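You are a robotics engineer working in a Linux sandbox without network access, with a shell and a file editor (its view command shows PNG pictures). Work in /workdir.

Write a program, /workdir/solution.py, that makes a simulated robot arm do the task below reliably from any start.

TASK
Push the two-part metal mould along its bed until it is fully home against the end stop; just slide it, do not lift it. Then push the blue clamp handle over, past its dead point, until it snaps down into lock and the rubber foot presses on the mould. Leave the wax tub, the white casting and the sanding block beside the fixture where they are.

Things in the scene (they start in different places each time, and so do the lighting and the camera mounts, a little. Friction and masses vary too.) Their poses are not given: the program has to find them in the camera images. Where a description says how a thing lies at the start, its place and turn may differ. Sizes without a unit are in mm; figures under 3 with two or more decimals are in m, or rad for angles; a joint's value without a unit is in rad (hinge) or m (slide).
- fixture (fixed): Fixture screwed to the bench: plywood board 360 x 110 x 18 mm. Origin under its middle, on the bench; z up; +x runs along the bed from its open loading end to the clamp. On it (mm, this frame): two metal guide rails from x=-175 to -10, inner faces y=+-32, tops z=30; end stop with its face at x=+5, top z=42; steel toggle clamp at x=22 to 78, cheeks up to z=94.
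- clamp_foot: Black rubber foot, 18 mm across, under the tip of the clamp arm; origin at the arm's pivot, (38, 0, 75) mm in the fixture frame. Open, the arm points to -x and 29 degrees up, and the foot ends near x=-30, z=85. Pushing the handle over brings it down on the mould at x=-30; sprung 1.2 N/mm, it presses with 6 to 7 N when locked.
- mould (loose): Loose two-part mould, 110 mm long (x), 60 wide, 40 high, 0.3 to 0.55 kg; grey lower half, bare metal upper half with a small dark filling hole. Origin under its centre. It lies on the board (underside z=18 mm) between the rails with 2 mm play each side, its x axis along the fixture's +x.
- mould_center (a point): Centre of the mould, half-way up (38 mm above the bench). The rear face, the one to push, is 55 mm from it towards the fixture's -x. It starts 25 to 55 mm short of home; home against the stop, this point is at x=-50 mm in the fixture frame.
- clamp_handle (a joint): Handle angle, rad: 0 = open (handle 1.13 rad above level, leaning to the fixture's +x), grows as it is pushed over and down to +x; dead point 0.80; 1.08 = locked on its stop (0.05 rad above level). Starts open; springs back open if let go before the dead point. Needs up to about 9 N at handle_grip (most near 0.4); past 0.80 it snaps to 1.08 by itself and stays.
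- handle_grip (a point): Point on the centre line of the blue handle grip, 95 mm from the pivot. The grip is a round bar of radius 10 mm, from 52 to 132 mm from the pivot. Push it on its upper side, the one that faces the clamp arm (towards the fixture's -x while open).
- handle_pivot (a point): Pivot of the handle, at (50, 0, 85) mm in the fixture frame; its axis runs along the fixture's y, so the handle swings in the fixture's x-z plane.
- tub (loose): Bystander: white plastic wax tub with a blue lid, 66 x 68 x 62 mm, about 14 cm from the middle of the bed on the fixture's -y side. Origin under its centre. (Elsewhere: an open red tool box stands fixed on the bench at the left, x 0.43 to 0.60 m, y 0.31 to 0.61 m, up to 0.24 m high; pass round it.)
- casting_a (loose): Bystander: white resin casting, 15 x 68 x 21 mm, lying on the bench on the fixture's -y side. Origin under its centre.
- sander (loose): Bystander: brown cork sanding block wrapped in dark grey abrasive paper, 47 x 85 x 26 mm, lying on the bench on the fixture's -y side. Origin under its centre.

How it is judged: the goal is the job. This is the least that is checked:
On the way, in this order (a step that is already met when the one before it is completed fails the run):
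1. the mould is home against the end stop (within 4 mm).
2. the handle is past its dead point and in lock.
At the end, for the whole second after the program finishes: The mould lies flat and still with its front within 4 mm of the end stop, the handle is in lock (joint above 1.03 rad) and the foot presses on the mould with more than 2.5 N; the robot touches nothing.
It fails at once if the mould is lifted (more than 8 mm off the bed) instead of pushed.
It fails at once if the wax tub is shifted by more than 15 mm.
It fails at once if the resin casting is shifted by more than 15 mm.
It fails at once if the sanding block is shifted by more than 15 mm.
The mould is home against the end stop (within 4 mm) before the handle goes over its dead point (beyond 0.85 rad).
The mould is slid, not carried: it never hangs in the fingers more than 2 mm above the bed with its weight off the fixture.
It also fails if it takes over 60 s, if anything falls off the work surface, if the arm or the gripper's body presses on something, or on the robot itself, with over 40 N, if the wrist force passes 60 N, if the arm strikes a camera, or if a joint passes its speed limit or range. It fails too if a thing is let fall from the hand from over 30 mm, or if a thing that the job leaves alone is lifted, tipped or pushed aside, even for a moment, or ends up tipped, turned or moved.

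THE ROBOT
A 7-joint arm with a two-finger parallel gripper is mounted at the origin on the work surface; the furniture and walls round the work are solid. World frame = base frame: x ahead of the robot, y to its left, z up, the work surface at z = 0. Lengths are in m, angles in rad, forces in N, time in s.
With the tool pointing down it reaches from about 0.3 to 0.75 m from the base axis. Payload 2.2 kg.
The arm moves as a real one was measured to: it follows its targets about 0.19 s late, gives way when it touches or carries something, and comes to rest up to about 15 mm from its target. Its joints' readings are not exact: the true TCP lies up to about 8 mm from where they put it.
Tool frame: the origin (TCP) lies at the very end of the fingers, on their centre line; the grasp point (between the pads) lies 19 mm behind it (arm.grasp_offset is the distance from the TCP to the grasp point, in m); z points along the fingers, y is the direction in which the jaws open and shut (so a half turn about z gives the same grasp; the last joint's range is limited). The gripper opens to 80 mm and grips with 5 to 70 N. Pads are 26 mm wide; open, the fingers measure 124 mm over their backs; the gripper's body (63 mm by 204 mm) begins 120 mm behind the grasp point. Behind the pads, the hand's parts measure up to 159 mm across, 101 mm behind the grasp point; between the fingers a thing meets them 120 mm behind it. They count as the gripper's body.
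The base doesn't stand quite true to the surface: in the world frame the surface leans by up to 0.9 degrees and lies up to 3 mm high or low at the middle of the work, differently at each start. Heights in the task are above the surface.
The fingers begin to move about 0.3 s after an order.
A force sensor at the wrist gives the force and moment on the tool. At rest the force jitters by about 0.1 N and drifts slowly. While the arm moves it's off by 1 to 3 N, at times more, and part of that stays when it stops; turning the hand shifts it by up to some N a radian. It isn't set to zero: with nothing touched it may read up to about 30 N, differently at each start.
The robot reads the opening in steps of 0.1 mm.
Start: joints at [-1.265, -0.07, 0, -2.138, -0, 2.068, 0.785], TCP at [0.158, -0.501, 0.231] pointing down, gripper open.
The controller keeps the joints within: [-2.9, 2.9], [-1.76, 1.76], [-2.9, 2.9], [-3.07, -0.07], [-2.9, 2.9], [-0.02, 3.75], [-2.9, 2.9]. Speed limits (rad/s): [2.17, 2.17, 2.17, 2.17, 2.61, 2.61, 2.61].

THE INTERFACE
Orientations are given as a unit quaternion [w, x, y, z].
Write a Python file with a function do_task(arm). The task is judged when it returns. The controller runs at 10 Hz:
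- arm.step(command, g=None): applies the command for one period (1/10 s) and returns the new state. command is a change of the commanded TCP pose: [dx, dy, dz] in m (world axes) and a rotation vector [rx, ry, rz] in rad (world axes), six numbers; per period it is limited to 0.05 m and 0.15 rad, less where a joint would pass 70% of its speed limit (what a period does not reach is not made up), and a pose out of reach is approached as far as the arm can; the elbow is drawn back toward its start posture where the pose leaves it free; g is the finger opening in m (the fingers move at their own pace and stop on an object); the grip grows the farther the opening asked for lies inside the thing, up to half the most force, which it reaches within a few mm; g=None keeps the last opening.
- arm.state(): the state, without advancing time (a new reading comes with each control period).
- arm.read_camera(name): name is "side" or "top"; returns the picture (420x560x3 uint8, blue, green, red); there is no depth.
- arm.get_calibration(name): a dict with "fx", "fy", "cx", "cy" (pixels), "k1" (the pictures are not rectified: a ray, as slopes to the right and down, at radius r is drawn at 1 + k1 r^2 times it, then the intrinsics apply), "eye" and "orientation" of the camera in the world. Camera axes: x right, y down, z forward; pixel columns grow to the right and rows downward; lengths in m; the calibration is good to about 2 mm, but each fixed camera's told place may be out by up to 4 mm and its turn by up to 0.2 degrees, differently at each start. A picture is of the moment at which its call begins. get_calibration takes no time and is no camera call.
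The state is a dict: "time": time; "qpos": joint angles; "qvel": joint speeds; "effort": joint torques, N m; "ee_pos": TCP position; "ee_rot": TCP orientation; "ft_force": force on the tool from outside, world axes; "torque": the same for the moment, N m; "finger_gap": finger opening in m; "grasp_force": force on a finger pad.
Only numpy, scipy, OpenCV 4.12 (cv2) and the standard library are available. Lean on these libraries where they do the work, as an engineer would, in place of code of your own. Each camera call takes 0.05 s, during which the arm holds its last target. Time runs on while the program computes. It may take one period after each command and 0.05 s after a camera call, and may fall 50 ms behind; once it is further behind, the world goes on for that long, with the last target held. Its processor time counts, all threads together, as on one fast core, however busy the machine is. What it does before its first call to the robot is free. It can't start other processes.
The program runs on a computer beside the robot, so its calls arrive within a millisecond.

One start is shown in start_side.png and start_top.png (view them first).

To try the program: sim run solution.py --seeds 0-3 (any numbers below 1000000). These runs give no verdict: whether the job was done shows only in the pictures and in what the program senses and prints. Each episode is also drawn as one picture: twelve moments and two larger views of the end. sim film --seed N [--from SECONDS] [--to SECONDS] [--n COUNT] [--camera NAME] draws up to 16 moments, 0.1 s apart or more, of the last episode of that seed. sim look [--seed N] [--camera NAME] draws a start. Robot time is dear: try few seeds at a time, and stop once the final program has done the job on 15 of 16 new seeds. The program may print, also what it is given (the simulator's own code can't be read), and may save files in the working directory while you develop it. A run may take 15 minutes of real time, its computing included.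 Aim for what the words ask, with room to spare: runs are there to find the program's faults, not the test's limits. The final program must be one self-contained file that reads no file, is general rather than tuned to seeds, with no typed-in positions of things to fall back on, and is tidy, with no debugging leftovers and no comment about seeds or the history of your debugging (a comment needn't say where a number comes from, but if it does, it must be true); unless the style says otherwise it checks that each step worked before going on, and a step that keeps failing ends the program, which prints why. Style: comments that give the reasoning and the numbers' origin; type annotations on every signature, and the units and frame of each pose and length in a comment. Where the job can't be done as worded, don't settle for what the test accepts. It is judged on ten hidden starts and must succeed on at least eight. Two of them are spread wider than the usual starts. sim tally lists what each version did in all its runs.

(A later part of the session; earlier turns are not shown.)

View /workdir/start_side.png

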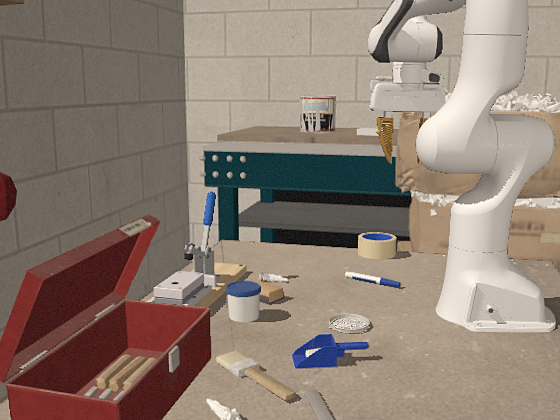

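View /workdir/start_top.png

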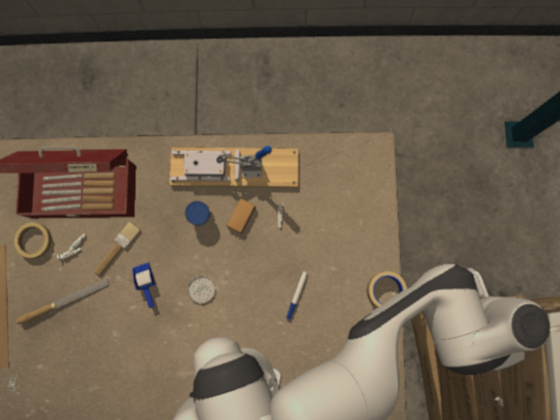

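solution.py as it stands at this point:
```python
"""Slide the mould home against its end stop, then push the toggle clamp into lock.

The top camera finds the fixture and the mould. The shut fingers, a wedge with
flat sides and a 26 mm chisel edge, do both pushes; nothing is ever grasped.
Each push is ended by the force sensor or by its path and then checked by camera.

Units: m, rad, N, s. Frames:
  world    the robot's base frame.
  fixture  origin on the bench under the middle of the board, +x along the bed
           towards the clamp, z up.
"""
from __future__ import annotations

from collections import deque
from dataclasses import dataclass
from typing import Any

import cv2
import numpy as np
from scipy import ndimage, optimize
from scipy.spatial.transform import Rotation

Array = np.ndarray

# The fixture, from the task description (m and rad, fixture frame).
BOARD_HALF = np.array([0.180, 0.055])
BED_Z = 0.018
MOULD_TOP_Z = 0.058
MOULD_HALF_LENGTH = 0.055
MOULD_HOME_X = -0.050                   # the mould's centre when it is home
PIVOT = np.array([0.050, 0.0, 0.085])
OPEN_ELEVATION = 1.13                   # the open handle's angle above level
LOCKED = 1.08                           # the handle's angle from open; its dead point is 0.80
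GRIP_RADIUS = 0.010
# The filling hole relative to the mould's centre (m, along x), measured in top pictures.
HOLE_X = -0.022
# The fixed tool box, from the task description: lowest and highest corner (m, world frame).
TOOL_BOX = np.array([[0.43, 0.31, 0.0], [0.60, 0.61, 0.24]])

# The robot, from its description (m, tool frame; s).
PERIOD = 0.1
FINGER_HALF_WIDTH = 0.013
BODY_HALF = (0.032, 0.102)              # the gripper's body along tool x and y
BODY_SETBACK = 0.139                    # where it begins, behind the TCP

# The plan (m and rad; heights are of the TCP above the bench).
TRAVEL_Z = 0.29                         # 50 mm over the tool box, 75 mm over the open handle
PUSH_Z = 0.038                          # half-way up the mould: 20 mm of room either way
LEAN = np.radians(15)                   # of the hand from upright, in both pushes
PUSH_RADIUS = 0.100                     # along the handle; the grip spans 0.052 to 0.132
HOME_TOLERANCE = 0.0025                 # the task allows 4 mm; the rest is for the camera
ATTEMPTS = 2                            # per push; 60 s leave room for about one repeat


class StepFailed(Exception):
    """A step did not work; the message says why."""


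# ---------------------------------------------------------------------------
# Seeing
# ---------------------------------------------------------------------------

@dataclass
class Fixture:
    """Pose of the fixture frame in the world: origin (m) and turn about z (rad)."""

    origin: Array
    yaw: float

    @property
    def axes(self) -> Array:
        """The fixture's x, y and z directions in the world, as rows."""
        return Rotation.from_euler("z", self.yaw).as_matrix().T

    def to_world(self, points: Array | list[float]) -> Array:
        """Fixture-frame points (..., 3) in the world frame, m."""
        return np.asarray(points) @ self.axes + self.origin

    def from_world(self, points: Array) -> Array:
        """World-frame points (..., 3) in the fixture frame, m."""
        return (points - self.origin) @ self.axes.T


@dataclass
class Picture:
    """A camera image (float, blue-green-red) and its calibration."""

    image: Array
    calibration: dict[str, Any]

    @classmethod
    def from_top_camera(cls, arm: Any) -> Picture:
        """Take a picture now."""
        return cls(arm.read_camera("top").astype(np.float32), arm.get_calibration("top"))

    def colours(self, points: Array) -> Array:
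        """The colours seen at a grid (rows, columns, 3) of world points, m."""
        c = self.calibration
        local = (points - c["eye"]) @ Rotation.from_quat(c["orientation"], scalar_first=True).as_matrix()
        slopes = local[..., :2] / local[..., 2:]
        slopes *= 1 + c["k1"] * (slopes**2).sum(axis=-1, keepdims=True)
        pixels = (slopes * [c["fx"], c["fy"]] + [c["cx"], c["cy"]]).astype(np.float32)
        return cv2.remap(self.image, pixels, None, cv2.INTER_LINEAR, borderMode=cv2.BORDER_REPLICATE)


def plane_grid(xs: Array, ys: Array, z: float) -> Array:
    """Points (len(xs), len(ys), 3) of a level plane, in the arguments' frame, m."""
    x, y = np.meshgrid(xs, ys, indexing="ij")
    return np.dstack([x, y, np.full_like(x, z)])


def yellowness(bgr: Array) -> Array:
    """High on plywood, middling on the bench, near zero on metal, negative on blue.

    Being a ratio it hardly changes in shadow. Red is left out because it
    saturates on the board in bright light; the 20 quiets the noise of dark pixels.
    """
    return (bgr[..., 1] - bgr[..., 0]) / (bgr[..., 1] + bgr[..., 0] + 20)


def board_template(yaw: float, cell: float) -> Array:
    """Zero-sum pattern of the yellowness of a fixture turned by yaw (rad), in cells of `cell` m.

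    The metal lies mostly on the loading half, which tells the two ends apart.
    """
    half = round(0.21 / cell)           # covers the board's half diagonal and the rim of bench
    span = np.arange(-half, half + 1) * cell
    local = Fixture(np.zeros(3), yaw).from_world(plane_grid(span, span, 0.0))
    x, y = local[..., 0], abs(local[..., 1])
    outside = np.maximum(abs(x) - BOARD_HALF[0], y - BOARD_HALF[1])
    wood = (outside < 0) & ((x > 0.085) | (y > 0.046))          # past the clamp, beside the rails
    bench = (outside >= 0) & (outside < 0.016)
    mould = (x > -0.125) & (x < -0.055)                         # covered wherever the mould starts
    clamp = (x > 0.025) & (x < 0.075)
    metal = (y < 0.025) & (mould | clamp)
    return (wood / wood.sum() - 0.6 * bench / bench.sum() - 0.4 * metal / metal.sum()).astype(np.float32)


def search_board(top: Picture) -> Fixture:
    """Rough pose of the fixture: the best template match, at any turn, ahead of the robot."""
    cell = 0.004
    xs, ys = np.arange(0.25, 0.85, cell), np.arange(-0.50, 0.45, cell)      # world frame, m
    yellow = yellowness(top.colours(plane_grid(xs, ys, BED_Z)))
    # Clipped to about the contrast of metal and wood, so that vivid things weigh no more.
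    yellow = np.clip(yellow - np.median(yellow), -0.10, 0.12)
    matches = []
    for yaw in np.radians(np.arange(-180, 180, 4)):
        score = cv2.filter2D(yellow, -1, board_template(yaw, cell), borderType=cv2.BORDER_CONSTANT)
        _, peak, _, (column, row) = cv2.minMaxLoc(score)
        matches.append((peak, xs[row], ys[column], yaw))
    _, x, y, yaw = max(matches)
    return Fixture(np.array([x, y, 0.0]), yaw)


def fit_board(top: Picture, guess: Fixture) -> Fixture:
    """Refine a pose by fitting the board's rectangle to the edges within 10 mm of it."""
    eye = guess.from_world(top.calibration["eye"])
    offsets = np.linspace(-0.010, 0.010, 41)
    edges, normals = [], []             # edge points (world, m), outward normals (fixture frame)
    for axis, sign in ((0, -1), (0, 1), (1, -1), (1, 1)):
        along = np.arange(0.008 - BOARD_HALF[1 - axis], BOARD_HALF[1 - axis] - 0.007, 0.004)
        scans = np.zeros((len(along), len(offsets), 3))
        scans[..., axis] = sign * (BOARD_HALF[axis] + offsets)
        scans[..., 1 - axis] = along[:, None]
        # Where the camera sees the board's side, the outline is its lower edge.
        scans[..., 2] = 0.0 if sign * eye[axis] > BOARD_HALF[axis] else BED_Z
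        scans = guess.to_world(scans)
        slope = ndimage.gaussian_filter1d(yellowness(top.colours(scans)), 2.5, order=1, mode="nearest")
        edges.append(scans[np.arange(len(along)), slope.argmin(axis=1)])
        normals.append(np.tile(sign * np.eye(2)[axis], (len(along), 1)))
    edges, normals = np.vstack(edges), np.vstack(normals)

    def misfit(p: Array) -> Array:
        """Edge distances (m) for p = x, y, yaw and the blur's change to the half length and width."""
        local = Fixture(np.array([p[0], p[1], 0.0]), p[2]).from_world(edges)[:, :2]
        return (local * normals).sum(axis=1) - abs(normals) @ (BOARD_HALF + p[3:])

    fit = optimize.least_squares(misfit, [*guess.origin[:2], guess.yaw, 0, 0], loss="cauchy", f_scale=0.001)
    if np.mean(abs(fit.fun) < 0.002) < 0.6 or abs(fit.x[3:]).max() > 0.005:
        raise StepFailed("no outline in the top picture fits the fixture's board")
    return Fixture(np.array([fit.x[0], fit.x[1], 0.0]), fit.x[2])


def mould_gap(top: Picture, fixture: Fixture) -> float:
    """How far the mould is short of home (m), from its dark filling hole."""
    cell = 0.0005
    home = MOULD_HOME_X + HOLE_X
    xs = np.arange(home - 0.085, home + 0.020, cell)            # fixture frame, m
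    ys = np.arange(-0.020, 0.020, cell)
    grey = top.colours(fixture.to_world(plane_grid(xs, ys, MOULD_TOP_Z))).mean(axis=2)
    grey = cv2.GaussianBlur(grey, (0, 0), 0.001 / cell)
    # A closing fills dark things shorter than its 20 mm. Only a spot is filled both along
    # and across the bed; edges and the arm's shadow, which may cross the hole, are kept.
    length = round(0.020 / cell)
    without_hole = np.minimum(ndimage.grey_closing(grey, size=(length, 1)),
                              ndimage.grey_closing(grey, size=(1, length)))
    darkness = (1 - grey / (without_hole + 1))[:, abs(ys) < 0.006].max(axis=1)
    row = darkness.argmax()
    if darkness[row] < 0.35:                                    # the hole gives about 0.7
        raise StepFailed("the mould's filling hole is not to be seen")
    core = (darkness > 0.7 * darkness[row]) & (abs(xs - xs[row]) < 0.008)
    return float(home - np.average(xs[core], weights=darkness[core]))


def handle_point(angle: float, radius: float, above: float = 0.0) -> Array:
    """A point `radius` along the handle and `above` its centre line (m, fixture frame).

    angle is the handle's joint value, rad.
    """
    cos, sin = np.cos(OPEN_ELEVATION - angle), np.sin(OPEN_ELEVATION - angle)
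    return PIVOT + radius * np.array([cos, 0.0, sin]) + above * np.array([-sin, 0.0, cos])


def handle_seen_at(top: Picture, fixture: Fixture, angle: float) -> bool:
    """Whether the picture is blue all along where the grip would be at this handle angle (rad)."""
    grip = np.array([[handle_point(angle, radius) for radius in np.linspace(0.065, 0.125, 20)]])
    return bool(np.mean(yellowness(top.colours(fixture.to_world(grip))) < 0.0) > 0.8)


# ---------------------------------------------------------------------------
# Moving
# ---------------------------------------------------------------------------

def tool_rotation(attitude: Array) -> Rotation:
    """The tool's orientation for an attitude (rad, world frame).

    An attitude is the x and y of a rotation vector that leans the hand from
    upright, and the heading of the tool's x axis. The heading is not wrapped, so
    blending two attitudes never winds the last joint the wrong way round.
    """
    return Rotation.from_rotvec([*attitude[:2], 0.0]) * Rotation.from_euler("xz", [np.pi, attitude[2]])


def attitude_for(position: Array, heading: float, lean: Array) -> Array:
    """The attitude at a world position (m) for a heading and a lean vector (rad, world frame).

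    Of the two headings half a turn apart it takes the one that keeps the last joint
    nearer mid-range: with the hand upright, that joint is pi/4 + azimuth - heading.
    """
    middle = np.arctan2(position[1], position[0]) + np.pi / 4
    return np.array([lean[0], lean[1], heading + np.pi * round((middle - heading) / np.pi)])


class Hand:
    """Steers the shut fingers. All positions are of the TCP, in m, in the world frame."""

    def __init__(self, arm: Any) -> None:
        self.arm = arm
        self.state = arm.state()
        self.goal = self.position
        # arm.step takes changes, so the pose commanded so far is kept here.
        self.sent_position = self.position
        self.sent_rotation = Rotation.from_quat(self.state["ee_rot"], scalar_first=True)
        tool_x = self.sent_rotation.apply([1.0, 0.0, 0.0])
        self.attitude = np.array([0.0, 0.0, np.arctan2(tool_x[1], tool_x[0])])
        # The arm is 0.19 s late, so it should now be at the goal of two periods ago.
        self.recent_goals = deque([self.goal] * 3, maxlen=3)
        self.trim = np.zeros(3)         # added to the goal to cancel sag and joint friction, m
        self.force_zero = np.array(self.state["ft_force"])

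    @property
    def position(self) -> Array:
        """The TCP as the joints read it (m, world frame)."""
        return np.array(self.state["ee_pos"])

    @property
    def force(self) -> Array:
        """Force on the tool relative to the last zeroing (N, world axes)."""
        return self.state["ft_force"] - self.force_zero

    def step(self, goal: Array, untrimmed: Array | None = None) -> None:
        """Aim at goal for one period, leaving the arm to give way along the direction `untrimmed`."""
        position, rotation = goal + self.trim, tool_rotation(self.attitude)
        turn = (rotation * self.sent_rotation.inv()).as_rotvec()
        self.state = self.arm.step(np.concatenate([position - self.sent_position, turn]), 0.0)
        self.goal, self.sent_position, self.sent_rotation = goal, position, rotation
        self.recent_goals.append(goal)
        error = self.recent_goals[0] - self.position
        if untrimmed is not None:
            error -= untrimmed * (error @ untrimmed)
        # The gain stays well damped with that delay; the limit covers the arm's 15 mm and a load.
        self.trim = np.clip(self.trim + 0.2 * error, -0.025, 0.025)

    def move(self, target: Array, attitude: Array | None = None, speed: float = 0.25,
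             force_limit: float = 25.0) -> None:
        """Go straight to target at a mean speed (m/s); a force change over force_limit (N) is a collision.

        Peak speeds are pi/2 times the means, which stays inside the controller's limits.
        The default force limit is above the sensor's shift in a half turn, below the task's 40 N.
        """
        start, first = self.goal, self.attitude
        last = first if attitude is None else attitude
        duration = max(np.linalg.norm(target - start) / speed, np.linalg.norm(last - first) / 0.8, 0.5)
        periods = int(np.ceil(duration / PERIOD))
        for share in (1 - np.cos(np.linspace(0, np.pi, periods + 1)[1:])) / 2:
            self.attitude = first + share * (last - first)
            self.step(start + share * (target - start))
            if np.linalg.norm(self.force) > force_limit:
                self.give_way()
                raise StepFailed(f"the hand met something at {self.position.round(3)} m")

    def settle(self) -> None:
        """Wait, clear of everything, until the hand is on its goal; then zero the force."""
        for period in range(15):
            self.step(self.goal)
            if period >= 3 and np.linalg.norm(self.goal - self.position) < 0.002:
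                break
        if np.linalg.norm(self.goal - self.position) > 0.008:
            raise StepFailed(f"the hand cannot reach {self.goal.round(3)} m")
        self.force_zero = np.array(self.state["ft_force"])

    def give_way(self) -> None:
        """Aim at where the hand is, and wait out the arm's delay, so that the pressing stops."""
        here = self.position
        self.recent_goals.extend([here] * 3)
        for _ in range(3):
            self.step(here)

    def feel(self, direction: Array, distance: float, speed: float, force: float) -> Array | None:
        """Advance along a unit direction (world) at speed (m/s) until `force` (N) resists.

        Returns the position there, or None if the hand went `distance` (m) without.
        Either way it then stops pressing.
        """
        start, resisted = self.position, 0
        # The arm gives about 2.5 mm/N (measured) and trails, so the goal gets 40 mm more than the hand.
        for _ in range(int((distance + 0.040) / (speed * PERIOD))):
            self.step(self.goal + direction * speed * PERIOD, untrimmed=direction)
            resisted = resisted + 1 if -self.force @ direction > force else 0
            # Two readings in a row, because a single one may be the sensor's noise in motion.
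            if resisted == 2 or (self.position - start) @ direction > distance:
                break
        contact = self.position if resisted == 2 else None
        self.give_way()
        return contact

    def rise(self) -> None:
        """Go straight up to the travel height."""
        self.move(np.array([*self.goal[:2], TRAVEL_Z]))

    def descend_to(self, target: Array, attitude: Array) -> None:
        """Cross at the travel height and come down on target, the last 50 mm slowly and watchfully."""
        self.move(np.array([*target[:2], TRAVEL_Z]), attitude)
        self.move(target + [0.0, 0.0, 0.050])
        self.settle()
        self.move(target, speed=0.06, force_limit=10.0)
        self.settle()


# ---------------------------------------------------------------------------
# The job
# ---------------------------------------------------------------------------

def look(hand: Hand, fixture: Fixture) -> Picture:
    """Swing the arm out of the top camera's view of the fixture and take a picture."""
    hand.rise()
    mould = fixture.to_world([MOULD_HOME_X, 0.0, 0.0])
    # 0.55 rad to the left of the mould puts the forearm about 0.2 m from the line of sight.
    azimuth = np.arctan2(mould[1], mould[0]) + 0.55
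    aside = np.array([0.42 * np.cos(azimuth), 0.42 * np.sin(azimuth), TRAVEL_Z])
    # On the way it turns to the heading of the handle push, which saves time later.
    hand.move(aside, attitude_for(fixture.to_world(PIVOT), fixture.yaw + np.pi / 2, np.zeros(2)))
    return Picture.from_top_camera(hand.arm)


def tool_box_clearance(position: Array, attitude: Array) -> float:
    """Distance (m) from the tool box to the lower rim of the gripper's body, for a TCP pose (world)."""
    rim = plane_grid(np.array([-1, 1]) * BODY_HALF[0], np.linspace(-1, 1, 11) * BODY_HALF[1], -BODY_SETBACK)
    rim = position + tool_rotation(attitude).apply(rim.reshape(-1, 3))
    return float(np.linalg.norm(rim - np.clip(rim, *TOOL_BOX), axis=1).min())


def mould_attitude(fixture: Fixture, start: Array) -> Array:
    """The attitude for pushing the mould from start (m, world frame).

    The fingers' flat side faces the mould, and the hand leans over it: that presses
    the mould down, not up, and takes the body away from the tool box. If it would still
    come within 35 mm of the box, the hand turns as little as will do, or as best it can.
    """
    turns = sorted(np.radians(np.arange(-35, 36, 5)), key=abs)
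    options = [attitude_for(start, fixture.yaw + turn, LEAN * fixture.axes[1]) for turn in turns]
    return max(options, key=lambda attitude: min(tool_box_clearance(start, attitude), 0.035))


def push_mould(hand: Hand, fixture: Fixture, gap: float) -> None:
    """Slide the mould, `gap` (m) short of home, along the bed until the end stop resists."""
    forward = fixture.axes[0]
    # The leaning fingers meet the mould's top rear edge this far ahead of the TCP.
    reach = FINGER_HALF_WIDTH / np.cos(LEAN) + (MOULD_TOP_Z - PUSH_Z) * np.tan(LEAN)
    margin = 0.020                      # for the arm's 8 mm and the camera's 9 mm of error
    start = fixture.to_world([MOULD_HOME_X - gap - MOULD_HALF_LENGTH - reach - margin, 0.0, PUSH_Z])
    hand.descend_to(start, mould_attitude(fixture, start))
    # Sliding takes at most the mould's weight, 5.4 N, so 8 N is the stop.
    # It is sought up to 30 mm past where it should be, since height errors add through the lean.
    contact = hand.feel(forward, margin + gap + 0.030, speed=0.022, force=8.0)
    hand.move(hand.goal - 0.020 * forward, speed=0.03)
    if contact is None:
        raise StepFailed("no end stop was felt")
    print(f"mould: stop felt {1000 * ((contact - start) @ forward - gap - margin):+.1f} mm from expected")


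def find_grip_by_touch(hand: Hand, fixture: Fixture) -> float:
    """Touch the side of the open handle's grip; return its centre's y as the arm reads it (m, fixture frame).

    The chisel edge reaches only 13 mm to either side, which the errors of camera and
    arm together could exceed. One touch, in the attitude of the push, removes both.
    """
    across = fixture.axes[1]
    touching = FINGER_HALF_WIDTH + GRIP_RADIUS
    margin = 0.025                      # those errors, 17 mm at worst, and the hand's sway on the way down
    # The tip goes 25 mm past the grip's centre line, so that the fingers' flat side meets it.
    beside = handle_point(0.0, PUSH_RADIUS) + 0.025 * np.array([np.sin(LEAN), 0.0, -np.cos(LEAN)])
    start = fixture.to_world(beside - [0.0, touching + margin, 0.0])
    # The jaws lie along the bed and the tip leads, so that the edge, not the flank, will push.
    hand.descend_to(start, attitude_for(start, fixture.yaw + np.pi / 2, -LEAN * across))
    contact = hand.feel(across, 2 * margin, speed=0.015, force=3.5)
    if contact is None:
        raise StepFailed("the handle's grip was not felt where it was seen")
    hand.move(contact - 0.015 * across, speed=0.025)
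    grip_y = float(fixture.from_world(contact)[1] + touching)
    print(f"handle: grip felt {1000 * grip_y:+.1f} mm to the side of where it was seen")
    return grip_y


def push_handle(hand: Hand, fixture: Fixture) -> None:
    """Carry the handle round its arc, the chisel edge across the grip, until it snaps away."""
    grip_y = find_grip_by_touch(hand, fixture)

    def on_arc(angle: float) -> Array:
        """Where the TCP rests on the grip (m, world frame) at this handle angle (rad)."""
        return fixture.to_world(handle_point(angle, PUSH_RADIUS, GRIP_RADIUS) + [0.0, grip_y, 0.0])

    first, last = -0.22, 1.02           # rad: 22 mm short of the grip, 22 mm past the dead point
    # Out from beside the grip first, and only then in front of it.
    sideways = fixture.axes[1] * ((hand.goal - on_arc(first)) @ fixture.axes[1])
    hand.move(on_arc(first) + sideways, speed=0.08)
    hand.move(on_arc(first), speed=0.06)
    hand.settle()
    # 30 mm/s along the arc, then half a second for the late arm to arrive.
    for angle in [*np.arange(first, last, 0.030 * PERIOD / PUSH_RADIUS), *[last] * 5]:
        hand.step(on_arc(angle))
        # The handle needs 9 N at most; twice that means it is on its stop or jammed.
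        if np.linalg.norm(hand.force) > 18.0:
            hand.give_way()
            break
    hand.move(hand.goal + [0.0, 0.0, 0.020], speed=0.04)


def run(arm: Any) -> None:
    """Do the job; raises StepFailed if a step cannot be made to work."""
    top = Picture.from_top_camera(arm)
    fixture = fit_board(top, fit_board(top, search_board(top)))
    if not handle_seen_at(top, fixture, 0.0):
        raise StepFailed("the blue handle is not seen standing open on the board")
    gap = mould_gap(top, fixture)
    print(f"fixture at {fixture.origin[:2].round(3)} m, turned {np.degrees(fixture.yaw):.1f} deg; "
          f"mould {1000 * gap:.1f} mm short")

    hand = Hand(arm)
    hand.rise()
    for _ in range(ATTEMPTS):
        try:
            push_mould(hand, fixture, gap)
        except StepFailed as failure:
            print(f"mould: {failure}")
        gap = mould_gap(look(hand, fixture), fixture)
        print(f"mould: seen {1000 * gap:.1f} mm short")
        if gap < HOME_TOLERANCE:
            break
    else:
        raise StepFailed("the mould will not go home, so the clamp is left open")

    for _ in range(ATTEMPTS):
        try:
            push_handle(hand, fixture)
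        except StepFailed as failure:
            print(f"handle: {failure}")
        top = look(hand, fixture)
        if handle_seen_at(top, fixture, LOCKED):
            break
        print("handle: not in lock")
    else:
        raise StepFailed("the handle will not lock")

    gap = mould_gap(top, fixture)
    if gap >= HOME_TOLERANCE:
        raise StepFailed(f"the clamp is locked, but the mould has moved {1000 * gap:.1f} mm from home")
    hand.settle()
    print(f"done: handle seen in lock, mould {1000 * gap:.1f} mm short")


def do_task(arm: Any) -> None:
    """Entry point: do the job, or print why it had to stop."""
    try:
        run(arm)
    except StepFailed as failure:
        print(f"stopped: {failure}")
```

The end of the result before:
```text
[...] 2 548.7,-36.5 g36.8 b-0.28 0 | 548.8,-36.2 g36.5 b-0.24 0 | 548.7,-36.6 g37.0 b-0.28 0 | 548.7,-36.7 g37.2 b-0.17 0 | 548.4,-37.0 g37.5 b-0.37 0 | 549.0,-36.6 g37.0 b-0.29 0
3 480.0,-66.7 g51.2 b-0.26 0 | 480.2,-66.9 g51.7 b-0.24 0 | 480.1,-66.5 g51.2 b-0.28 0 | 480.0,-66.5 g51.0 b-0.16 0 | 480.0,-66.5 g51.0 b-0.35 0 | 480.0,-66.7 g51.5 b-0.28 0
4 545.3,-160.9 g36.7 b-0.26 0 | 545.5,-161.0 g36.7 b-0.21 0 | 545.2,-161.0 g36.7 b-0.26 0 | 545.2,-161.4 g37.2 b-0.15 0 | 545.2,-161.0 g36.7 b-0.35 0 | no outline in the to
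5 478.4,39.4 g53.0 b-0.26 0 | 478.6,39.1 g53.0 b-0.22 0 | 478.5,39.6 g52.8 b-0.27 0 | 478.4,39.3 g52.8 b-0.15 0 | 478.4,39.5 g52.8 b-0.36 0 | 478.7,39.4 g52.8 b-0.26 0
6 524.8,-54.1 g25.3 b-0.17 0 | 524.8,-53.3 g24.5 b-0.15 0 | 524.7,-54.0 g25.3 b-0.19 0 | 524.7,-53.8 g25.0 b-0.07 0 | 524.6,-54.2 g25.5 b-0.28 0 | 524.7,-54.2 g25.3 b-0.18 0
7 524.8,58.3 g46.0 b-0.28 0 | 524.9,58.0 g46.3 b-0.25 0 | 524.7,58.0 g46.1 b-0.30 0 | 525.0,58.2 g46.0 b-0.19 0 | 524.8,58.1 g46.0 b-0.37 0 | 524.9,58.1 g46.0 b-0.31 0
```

```bash
cd /workdir; sed -i 's/^HOME_TOLERANCE = 0.0025 /HOME_TOLERANCE = 0.003  /' solution.py; for r in 300-303 304-307; do sim run solution.py --seeds $r | grep -v -e printed -e drawn; done
```

```text
seed 300: ran (36.31 s, 0.76 s of it while the program computed)
  peaks (forces smoothed over 0.04 s; joint_speed as a share of its limit): {'wrist_N': 9.7, 'joint_speed': 0.6}
    fixture at [0.503 0.013] m, turned -100.1 deg; mould 32.3 mm short
    mould: stop felt -0.5 mm from expected
    mould: seen 0.0 mm short
    handle: grip felt +4.3 mm to the side of where it was seen
    done: handle seen in lock, mould 0.0 mm short
seed 301: ran (37.97 s, 0.92 s of it while the program computed)
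  peaks (forces smoothed over 0.04 s; joint_speed as a share of its limit): {'wrist_N': 9.72, 'joint_speed': 0.58}
    fixture at [ 0.477 -0.192] m, turned -72.8 deg; mould 28.0 mm short
    mould: stop felt +1.6 mm from expected
    mould: seen -0.3 mm short
    handle: grip felt +9.3 mm to the side of where it was seen
    done: handle seen in lock, mould -0.3 mm short
seed 302: ran (37.93 s, 0.78 s of it while the program computed)
  peaks (forces smoothed over 0.04 s; joint_speed as a share of its limit): {'wrist_N': 10.61, 'joint_speed': 0.59}
    fixture at [ 0.481 -0.048] m, turned -87.6 deg; mould 49.7 mm short
    mould: stop felt +0.3 mm from expected
    mould: seen 0.3 mm short
    handle: grip felt -3.6 mm to the side of where it was seen
    done: handle seen in lock, mould 0.3 mm short
seed 303: ran (37.03 s, 0.88 s of it while the program computed)
  peaks (forces smoothed over 0.04 s; joint_speed as a share of its limit): {'wrist_N': 10.46, 'joint_speed': 0.6}
    fixture at [ 0.493 -0.195] m, turned -99.2 deg; mould 30.0 mm short
    mould: stop felt +4.5 mm from expected
    mould: seen -0.0 mm short
    handle: grip felt -0.2 mm to the side of where it was seen
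    done: handle seen in lock, mould -0.0 mm short
4 run
seed 304: ran (37.58 s, 0.62 s of it while the program computed)
  peaks (forces smoothed over 0.04 s; joint_speed as a share of its limit): {'wrist_N': 10.32, 'joint_speed': 0.6}
    fixture at [ 0.566 -0.048] m, turned -85.0 deg; mould 47.8 mm short
    mould: stop felt +9.3 mm from expected
    mould: seen -0.8 mm short
    handle: grip felt +5.4 mm to the side of where it was seen
    done: handle seen in lock, mould -0.8 mm short
seed 305: ran (37.81 s, 0.66 s of it while the program computed)
  peaks (forces smoothed over 0.04 s; joint_speed as a share of its limit): {'wrist_N': 9.7, 'joint_speed': 0.6}
    fixture at [ 0.593 -0.124] m, turned -88.3 deg; mould 51.2 mm short
    mould: stop felt +10.2 mm from expected
    mould: seen -1.3 mm short
    handle: grip felt +3.6 mm to the side of where it was seen
    done: handle seen in lock, mould -1.2 mm short
seed 306: ran (36.73 s, 0.48 s of it while the program computed)
  peaks (forces smoothed over 0.04 s; joint_speed as a share of its limit): {'wrist_N': 9.91, 'joint_speed': 0.59}
    fixture at [ 0.527 -0.201] m, turned -75.8 deg; mould 24.2 mm short
    mould: stop felt +6.6 mm from expected
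    mould: seen -1.8 mm short
    handle: grip felt +0.8 mm to the side of where it was seen
    done: handle seen in lock, mould -2.0 mm short
seed 307: ran (37.52 s, 0.67 s of it while the program computed)
  peaks (forces smoothed over 0.04 s; joint_speed as a share of its limit): {'wrist_N': 10.42, 'joint_speed': 0.6}
    fixture at [ 0.541 -0.037] m, turned -74.0 deg; mould 46.5 mm short
    mould: stop felt +10.2 mm from expected
    mould: seen -1.3 mm short
    handle: grip felt +1.3 mm to the side of where it was seen
    done: handle seen in lock, mould -1.3 mm short
4 run
```

```bash
cd /workdir; for r in 308-311 312-315; do sim run solution.py --seeds $r | grep -v -e printed -e drawn; done; sim tally; python3 - <<'E'
import cv2,glob,numpy as np
o=[]
for s in range(300,316):
    im=cv2.imread(sorted(glob.glob(f'/workdir/pics/film_*_{s}.png'))[-1])
    o.append(cv2.resize(im[675+110:675+330,130:450],None,fx=1.5,fy=1.5,interpolation=cv2.INTER_CUBIC))
cv2.imwrite('/workdir/T.png',np.vstack([np.hstack(o[i:i+4]) for i in range(0,16,4)]))
E
```

View /workdir/T.png

```bash
cd /workdir; sed -n 195,480p solution.py
```

```text
seed 308: ran (37.21 s, 0.86 s of it while the program computed)
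  peaks (forces smoothed over 0.04 s; joint_speed as a share of its limit): {'wrist_N': 9.81, 'joint_speed': 0.6}
    fixture at [0.551 0.007] m, turned -89.9 deg; mould 47.5 mm short
    mould: stop felt +1.2 mm from expected
    mould: seen 0.3 mm short
    handle: grip felt +4.4 mm to the side of where it was seen
    done: handle seen in lock, mould 0.3 mm short
seed 309: ran (37.64 s, 0.79 s of it while the program computed)
  peaks (forces smoothed over 0.04 s; joint_speed as a share of its limit): {'wrist_N': 10.19, 'joint_speed': 0.59}
    fixture at [ 0.493 -0.04 ] m, turned -85.4 deg; mould 46.5 mm short
    mould: stop felt +0.7 mm from expected
    mould: seen -1.0 mm short
    handle: grip felt -4.0 mm to the side of where it was seen
    done: handle seen in lock, mould -0.8 mm short
seed 310: ran (37.91 s, 0.86 s of it while the program computed)
  peaks (forces smoothed over 0.04 s; joint_speed as a share of its limit): {'wrist_N': 9.38, 'joint_speed': 0.6}
    fixture at [ 0.541 -0.09 ] m, turned -82.5 deg; mould 47.3 mm short
    mould: stop felt +7.1 mm from expected
    mould: seen -0.0 mm short
    handle: grip felt +5.0 mm to the side of where it was seen
    done: handle seen in lock, mould -0.2 mm short
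seed 311: ran (37.08 s, 0.73 s of it while the program computed)
  peaks (forces smoothed over 0.04 s; joint_speed as a share of its limit): {'wrist_N': 9.81, 'joint_speed': 0.6}
    fixture at [ 0.571 -0.061] m, turned -81.8 deg; mould 51.5 mm short
    mould: stop felt +4.7 mm from expected
    mould: seen 0.3 mm short
    handle: grip felt -4.8 mm to the side of where it was seen
    done: handle seen in lock, mould 0.5 mm short
4 run
seed 312: ran (36.55 s, 0.8 s of it while the program computed)
  peaks (forces smoothed over 0.04 s; joint_speed as a share of its limit): {'wrist_N': 9.64, 'joint_speed': 0.6}
    fixture at [ 0.543 -0.2  ] m, turned -109.0 deg; mould 38.7 mm short
    mould: stop felt -0.6 mm from expected
    mould: seen 0.7 mm short
    handle: grip felt +7.0 mm to the side of where it was seen
    done: handle seen in lock, mould 0.7 mm short
seed 313: ran (37.17 s, 0.52 s of it while the program computed)
  peaks (forces smoothed over 0.04 s; joint_speed as a share of its limit): {'wrist_N': 10.04, 'joint_speed': 0.6}
    fixture at [ 0.52  -0.102] m, turned -93.7 deg; mould 36.3 mm short
    mould: stop felt +10.4 mm from expected
    mould: seen -0.3 mm short
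    handle: grip felt -0.6 mm to the side of where it was seen
    done: handle seen in lock, mould -0.3 mm short
seed 314: ran (37.76 s, 0.71 s of it while the program computed)
  peaks (forces smoothed over 0.04 s; joint_speed as a share of its limit): {'wrist_N': 10.58, 'joint_speed': 0.6}
    fixture at [ 0.567 -0.052] m, turned -87.2 deg; mould 50.2 mm short
    mould: stop felt +2.6 mm from expected
    mould: seen -0.9 mm short
    handle: grip felt +3.6 mm to the side of where it was seen
    done: handle seen in lock, mould -0.9 mm short
seed 315: ran (36.76 s, 0.61 s of it while the program computed)
  peaks (forces smoothed over 0.04 s; joint_speed as a share of its limit): {'wrist_N': 10.01, 'joint_speed': 0.6}
    fixture at [0.554 0.039] m, turned -80.6 deg; mould 25.2 mm short
    mould: stop felt +0.6 mm from expected
    mould: seen -0.3 mm short
    handle: grip felt +7.8 mm to the side of where it was seen
    done: handle seen in lock, mould -0.3 mm short
4 run
version 1, probe.py: 8 runs, on seeds 0-7; peak wrist force 0 N, highest fall 0 mm, largest shift of a thing to be left alone 0 mm
version 2, e1.py: 1 runs, on seeds 1; peak wrist force 1 N, highest fall 0 mm, largest shift of a thing to be left alone 0 mm
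version 3, dev.py: 1 runs, on seeds 7; peak wrist force 10 N, highest fall 0 mm, largest shift of a thing to be left alone 0 mm
version 4, dev.py: 3 runs, on seeds 1,4-5; peak wrist force 10 N, highest fall 0 mm, largest shift of a thing to be left alone 0 mm
version 5, e2.py: 1 runs, on seeds 4; peak wrist force 5 N, highest fall 0 mm, largest shift of a thing to be left alone 0 mm
version 6, solution.py: 4 runs, on seeds 100-103; peak wrist force 10 N, highest fall 0 mm, largest shift of a thing to be left alone 0 mm
version 7, e3.py: 1 runs, on seeds 2; peak wrist force 9 N, highest fall 0 mm, largest shift of a thing to be left alone 0 mm
version 8, solution.py: 8 runs, on seeds 200-207; peak wrist force 11 N, highest fall 0 mm, largest shift of a thing to be left alone 0 mm
version 9, dev.py: 1 runs, on seeds 203; peak wrist force 10 N, highest fall 0 mm, largest shift of a thing to be left alone 0 mm
version 10, solution.py as it stands: 16 runs, on seeds 300-315; peak wrist force 11 N, highest fall 0 mm, largest shift of a thing to be left alone 0 mm
```

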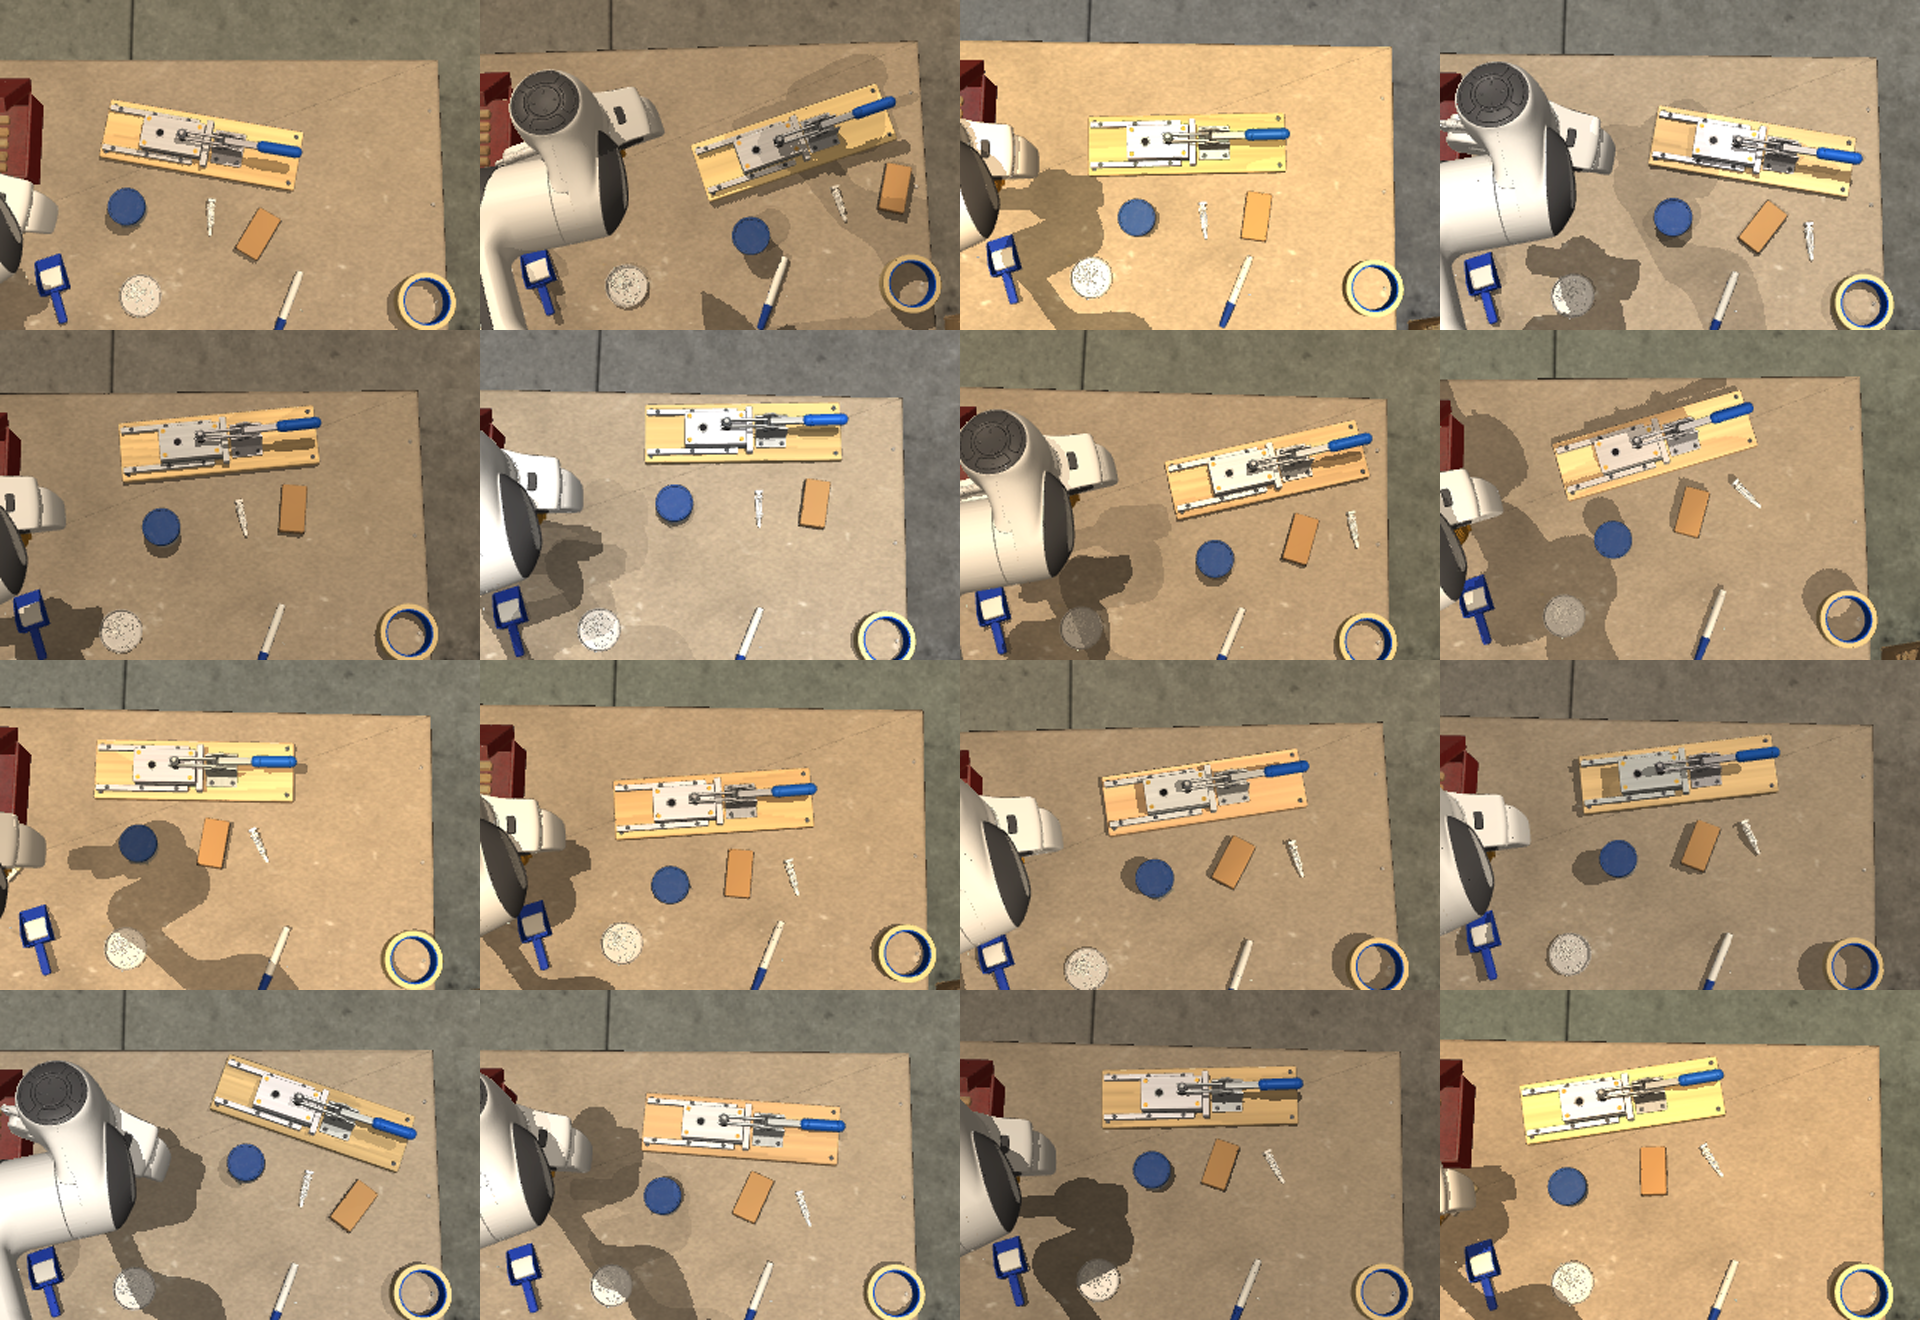

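```text
    without_hole = np.minimum(ndimage.grey_closing(grey, size=(length, 1)),
                              ndimage.grey_closing(grey, size=(1, length)))
    darkness = (1 - grey / (without_hole + 1))[:, abs(ys) < 0.006].max(axis=1)
    row = darkness.argmax()
    if darkness[row] < 0.35:                                    # the hole gives about 0.7
        raise StepFailed("the mould's filling hole is not to be seen")
    core = (darkness > 0.7 * darkness[row]) & (abs(xs - xs[row]) < 0.008)
    return float(home - np.average(xs[core], weights=darkness[core]))


def handle_point(angle: float, radius: float, above: float = 0.0) -> Array:
    """A point `radius` along the handle and `above` its centre line (m, fixture frame).

    angle is the handle's joint value, rad.
    """
    cos, sin = np.cos(OPEN_ELEVATION - angle), np.sin(OPEN_ELEVATION - angle)
    return PIVOT + radius * np.array([cos, 0.0, sin]) + above * np.array([-sin, 0.0, cos])


def handle_seen_at(top: Picture, fixture: Fixture, angle: float) -> bool:
    """Whether the picture is blue all along where the grip would be at this handle angle (rad)."""
    grip = np.array([[handle_point(angle, radius) for radius in np.linspace(0.065, 0.125, 20)]])
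    return bool(np.mean(yellowness(top.colours(fixture.to_world(grip))) < 0.0) > 0.8)


# ---------------------------------------------------------------------------
# Moving
# ---------------------------------------------------------------------------

def tool_rotation(attitude: Array) -> Rotation:
    """The tool's orientation for an attitude (rad, world frame).

    An attitude is the x and y of a rotation vector that leans the hand from
    upright, and the heading of the tool's x axis. The heading is not wrapped, so
    blending two attitudes never winds the last joint the wrong way round.
    """
    return Rotation.from_rotvec([*attitude[:2], 0.0]) * Rotation.from_euler("xz", [np.pi, attitude[2]])


def attitude_for(position: Array, heading: float, lean: Array) -> Array:
    """The attitude at a world position (m) for a heading and a lean vector (rad, world frame).

    Of the two headings half a turn apart it takes the one that keeps the last joint
    nearer mid-range: with the hand upright, that joint is pi/4 + azimuth - heading.
    """
    middle = np.arctan2(position[1], position[0]) + np.pi / 4
    return np.array([lean[0], lean[1], heading + np.pi * round((middle - heading) / np.pi)])


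class Hand:
    """Steers the shut fingers. All positions are of the TCP, in m, in the world frame."""

    def __init__(self, arm: Any) -> None:
        self.arm = arm
        self.state = arm.state()
        self.goal = self.position
        # arm.step takes changes, so the pose commanded so far is kept here.
        self.sent_position = self.position
        self.sent_rotation = Rotation.from_quat(self.state["ee_rot"], scalar_first=True)
        tool_x = self.sent_rotation.apply([1.0, 0.0, 0.0])
        self.attitude = np.array([0.0, 0.0, np.arctan2(tool_x[1], tool_x[0])])
        # The arm is 0.19 s late, so it should now be at the goal of two periods ago.
        self.recent_goals = deque([self.goal] * 3, maxlen=3)
        self.trim = np.zeros(3)         # added to the goal to cancel sag and joint friction, m
        self.force_zero = np.array(self.state["ft_force"])

    @property
    def position(self) -> Array:
        """The TCP as the joints read it (m, world frame)."""
        return np.array(self.state["ee_pos"])

    @property
    def force(self) -> Array:
        """Force on the tool relative to the last zeroing (N, world axes)."""
        return self.state["ft_force"] - self.force_zero

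    def step(self, goal: Array, untrimmed: Array | None = None) -> None:
        """Aim at goal for one period, leaving the arm to give way along the direction `untrimmed`."""
        position, rotation = goal + self.trim, tool_rotation(self.attitude)
        turn = (rotation * self.sent_rotation.inv()).as_rotvec()
        self.state = self.arm.step(np.concatenate([position - self.sent_position, turn]), 0.0)
        self.goal, self.sent_position, self.sent_rotation = goal, position, rotation
        self.recent_goals.append(goal)
        error = self.recent_goals[0] - self.position
        if untrimmed is not None:
            error -= untrimmed * (error @ untrimmed)
        # The gain stays well damped with that delay; the limit covers the arm's 15 mm and a load.
        self.trim = np.clip(self.trim + 0.2 * error, -0.025, 0.025)

    def move(self, target: Array, attitude: Array | None = None, speed: float = 0.25,
             force_limit: float = 25.0) -> None:
        """Go straight to target at a mean speed (m/s); a force change over force_limit (N) is a collision.

        Peak speeds are pi/2 times the means, which stays inside the controller's limits.
        The default force limit is above the sensor's shift in a half turn, below the task's 40 N.
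        """
        start, first = self.goal, self.attitude
        last = first if attitude is None else attitude
        duration = max(np.linalg.norm(target - start) / speed, np.linalg.norm(last - first) / 0.8, 0.5)
        periods = int(np.ceil(duration / PERIOD))
        for share in (1 - np.cos(np.linspace(0, np.pi, periods + 1)[1:])) / 2:
            self.attitude = first + share * (last - first)
            self.step(start + share * (target - start))
            if np.linalg.norm(self.force) > force_limit:
                self.give_way()
                raise StepFailed(f"the hand met something at {self.position.round(3)} m")

    def settle(self) -> None:
        """Wait, clear of everything, until the hand is on its goal; then zero the force."""
        for period in range(15):
            self.step(self.goal)
            if period >= 3 and np.linalg.norm(self.goal - self.position) < 0.002:
                break
        if np.linalg.norm(self.goal - self.position) > 0.008:
            raise StepFailed(f"the hand cannot reach {self.goal.round(3)} m")
        self.force_zero = np.array(self.state["ft_force"])

    def give_way(self) -> None:
        """Aim at where the hand is, and wait out the arm's delay, so that the pressing stops."""
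        here = self.position
        self.recent_goals.extend([here] * 3)
        for _ in range(3):
            self.step(here)

    def feel(self, direction: Array, distance: float, speed: float, force: float) -> Array | None:
        """Advance along a unit direction (world) at speed (m/s) until `force` (N) resists.

        Returns the position there, or None if the hand went `distance` (m) without.
        Either way it then stops pressing.
        """
        start, resisted = self.position, 0
        # The arm gives about 2.5 mm/N (measured) and trails, so the goal gets 40 mm more than the hand.
        for _ in range(int((distance + 0.040) / (speed * PERIOD))):
            self.step(self.goal + direction * speed * PERIOD, untrimmed=direction)
            resisted = resisted + 1 if -self.force @ direction > force else 0
            # Two readings in a row, because a single one may be the sensor's noise in motion.
            if resisted == 2 or (self.position - start) @ direction > distance:
                break
        contact = self.position if resisted == 2 else None
        self.give_way()
        return contact

    def rise(self) -> None:
        """Go straight up to the travel height."""
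        self.move(np.array([*self.goal[:2], TRAVEL_Z]))

    def descend_to(self, target: Array, attitude: Array) -> None:
        """Cross at the travel height and come down on target, the last 50 mm slowly and watchfully."""
        self.move(np.array([*target[:2], TRAVEL_Z]), attitude)
        self.move(target + [0.0, 0.0, 0.050])
        self.settle()
        self.move(target, speed=0.06, force_limit=10.0)
        self.settle()


# ---------------------------------------------------------------------------
# The job
# ---------------------------------------------------------------------------

def look(hand: Hand, fixture: Fixture) -> Picture:
    """Swing the arm out of the top camera's view of the fixture and take a picture."""
    hand.rise()
    mould = fixture.to_world([MOULD_HOME_X, 0.0, 0.0])
    # 0.55 rad to the left of the mould puts the forearm about 0.2 m from the line of sight.
    azimuth = np.arctan2(mould[1], mould[0]) + 0.55
    aside = np.array([0.42 * np.cos(azimuth), 0.42 * np.sin(azimuth), TRAVEL_Z])
    # On the way it turns to the heading of the handle push, which saves time later.
    hand.move(aside, attitude_for(fixture.to_world(PIVOT), fixture.yaw + np.pi / 2, np.zeros(2)))
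    return Picture.from_top_camera(hand.arm)


def tool_box_clearance(position: Array, attitude: Array) -> float:
    """Distance (m) from the tool box to the lower rim of the gripper's body, for a TCP pose (world)."""
    rim = plane_grid(np.array([-1, 1]) * BODY_HALF[0], np.linspace(-1, 1, 11) * BODY_HALF[1], -BODY_SETBACK)
    rim = position + tool_rotation(attitude).apply(rim.reshape(-1, 3))
    return float(np.linalg.norm(rim - np.clip(rim, *TOOL_BOX), axis=1).min())


def mould_attitude(fixture: Fixture, start: Array) -> Array:
    """The attitude for pushing the mould from start (m, world frame).

    The fingers' flat side faces the mould, and the hand leans over it: that presses
    the mould down, not up, and takes the body away from the tool box. If it would still
    come within 35 mm of the box, the hand turns as little as will do, or as best it can.
    """
    turns = sorted(np.radians(np.arange(-35, 36, 5)), key=abs)
    options = [attitude_for(start, fixture.yaw + turn, LEAN * fixture.axes[1]) for turn in turns]
    return max(options, key=lambda attitude: min(tool_box_clearance(start, attitude), 0.035))


def push_mould(hand: Hand, fixture: Fixture, gap: float) -> None:
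    """Slide the mould, `gap` (m) short of home, along the bed until the end stop resists."""
    forward = fixture.axes[0]
    # The leaning fingers meet the mould's top rear edge this far ahead of the TCP.
    reach = FINGER_HALF_WIDTH / np.cos(LEAN) + (MOULD_TOP_Z - PUSH_Z) * np.tan(LEAN)
    margin = 0.020                      # for the arm's 8 mm and the camera's 9 mm of error
    start = fixture.to_world([MOULD_HOME_X - gap - MOULD_HALF_LENGTH - reach - margin, 0.0, PUSH_Z])
    hand.descend_to(start, mould_attitude(fixture, start))
    # Sliding takes at most the mould's weight, 5.4 N, so 8 N is the stop.
    # It is sought up to 30 mm past where it should be, since height errors add through the lean.
    contact = hand.feel(forward, margin + gap + 0.030, speed=0.022, force=8.0)
    hand.move(hand.goal - 0.020 * forward, speed=0.03)
    if contact is None:
        raise StepFailed("no end stop was felt")
    print(f"mould: stop felt {1000 * ((contact - start) @ forward - gap - margin):+.1f} mm from expected")


def find_grip_by_touch(hand: Hand, fixture: Fixture) -> float:
    """Touch the side of the open handle's grip; return its centre's y as the arm reads it (m, fixture frame).

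    The chisel edge reaches only 13 mm to either side, which the errors of camera and
    arm together could exceed. One touch, in the attitude of the push, removes both.
    """
    across = fixture.axes[1]
    touching = FINGER_HALF_WIDTH + GRIP_RADIUS
    margin = 0.025                      # those errors, 17 mm at worst, and the hand's sway on the way down
    # The tip goes 25 mm past the grip's centre line, so that the fingers' flat side meets it.
    beside = handle_point(0.0, PUSH_RADIUS) + 0.025 * np.array([np.sin(LEAN), 0.0, -np.cos(LEAN)])
    start = fixture.to_world(beside - [0.0, touching + margin, 0.0])
    # The jaws lie along the bed and the tip leads, so that the edge, not the flank, will push.
    hand.descend_to(start, attitude_for(start, fixture.yaw + np.pi / 2, -LEAN * across))
    contact = hand.feel(across, 2 * margin, speed=0.015, force=3.5)
    if contact is None:
        raise StepFailed("the handle's grip was not felt where it was seen")
    hand.move(contact - 0.015 * across, speed=0.025)
    grip_y = float(fixture.from_world(contact)[1] + touching)
    print(f"handle: grip felt {1000 * grip_y:+.1f} mm to the side of where it was seen")
    return grip_y


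def push_handle(hand: Hand, fixture: Fixture) -> None:
    """Carry the handle round its arc, the chisel edge across the grip, until it snaps away."""
    grip_y = find_grip_by_touch(hand, fixture)

    def on_arc(angle: float) -> Array:
        """Where the TCP rests on the grip (m, world frame) at this handle angle (rad)."""
        return fixture.to_world(handle_point(angle, PUSH_RADIUS, GRIP_RADIUS) + [0.0, grip_y, 0.0])

    first, last = -0.22, 1.02           # rad: 22 mm short of the grip, 22 mm past the dead point
    # Out from beside the grip first, and only then in front of it.
    sideways = fixture.axes[1] * ((hand.goal - on_arc(first)) @ fixture.axes[1])
    hand.move(on_arc(first) + sideways, speed=0.08)
    hand.move(on_arc(first), speed=0.06)
    hand.settle()
    # 30 mm/s along the arc, then half a second for the late arm to arrive.
    for angle in [*np.arange(first, last, 0.030 * PERIOD / PUSH_RADIUS), *[last] * 5]:
        hand.step(on_arc(angle))
        # The handle needs 9 N at most; twice that means it is on its stop or jammed.
        if np.linalg.norm(hand.force) > 18.0:
            hand.give_way()
            break
    hand.move(hand.goal + [0.0, 0.0, 0.020], speed=0.04)


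def run(arm: Any) -> None:
    """Do the job; raises StepFailed if a step cannot be made to work."""
    top = Picture.from_top_camera(arm)
    fixture = fit_board(top, fit_board(top, search_board(top)))
    if not handle_seen_at(top, fixture, 0.0):
        raise StepFailed("the blue handle is not seen standing open on the board")
    gap = mould_gap(top, fixture)
    print(f"fixture at {fixture.origin[:2].round(3)} m, turned {np.degrees(fixture.yaw):.1f} deg; "
          f"mould {1000 * gap:.1f} mm short")

    hand = Hand(arm)
    hand.rise()
    for _ in range(ATTEMPTS):
        try:
            push_mould(hand, fixture, gap)
        except StepFailed as failure:
            print(f"mould: {failure}")
        gap = mould_gap(look(hand, fixture), fixture)
        print(f"mould: seen {1000 * gap:.1f} mm short")
        if gap < HOME_TOLERANCE:
            break
    else:
        raise StepFailed("the mould will not go home, so the clamp is left open")

    for _ in range(ATTEMPTS):
        try:
            push_handle(hand, fixture)
        except StepFailed as failure:
            print(f"handle: {failure}")
        top = look(hand, fixture)
        if handle_seen_at(top, fixture, LOCKED):
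            break
```

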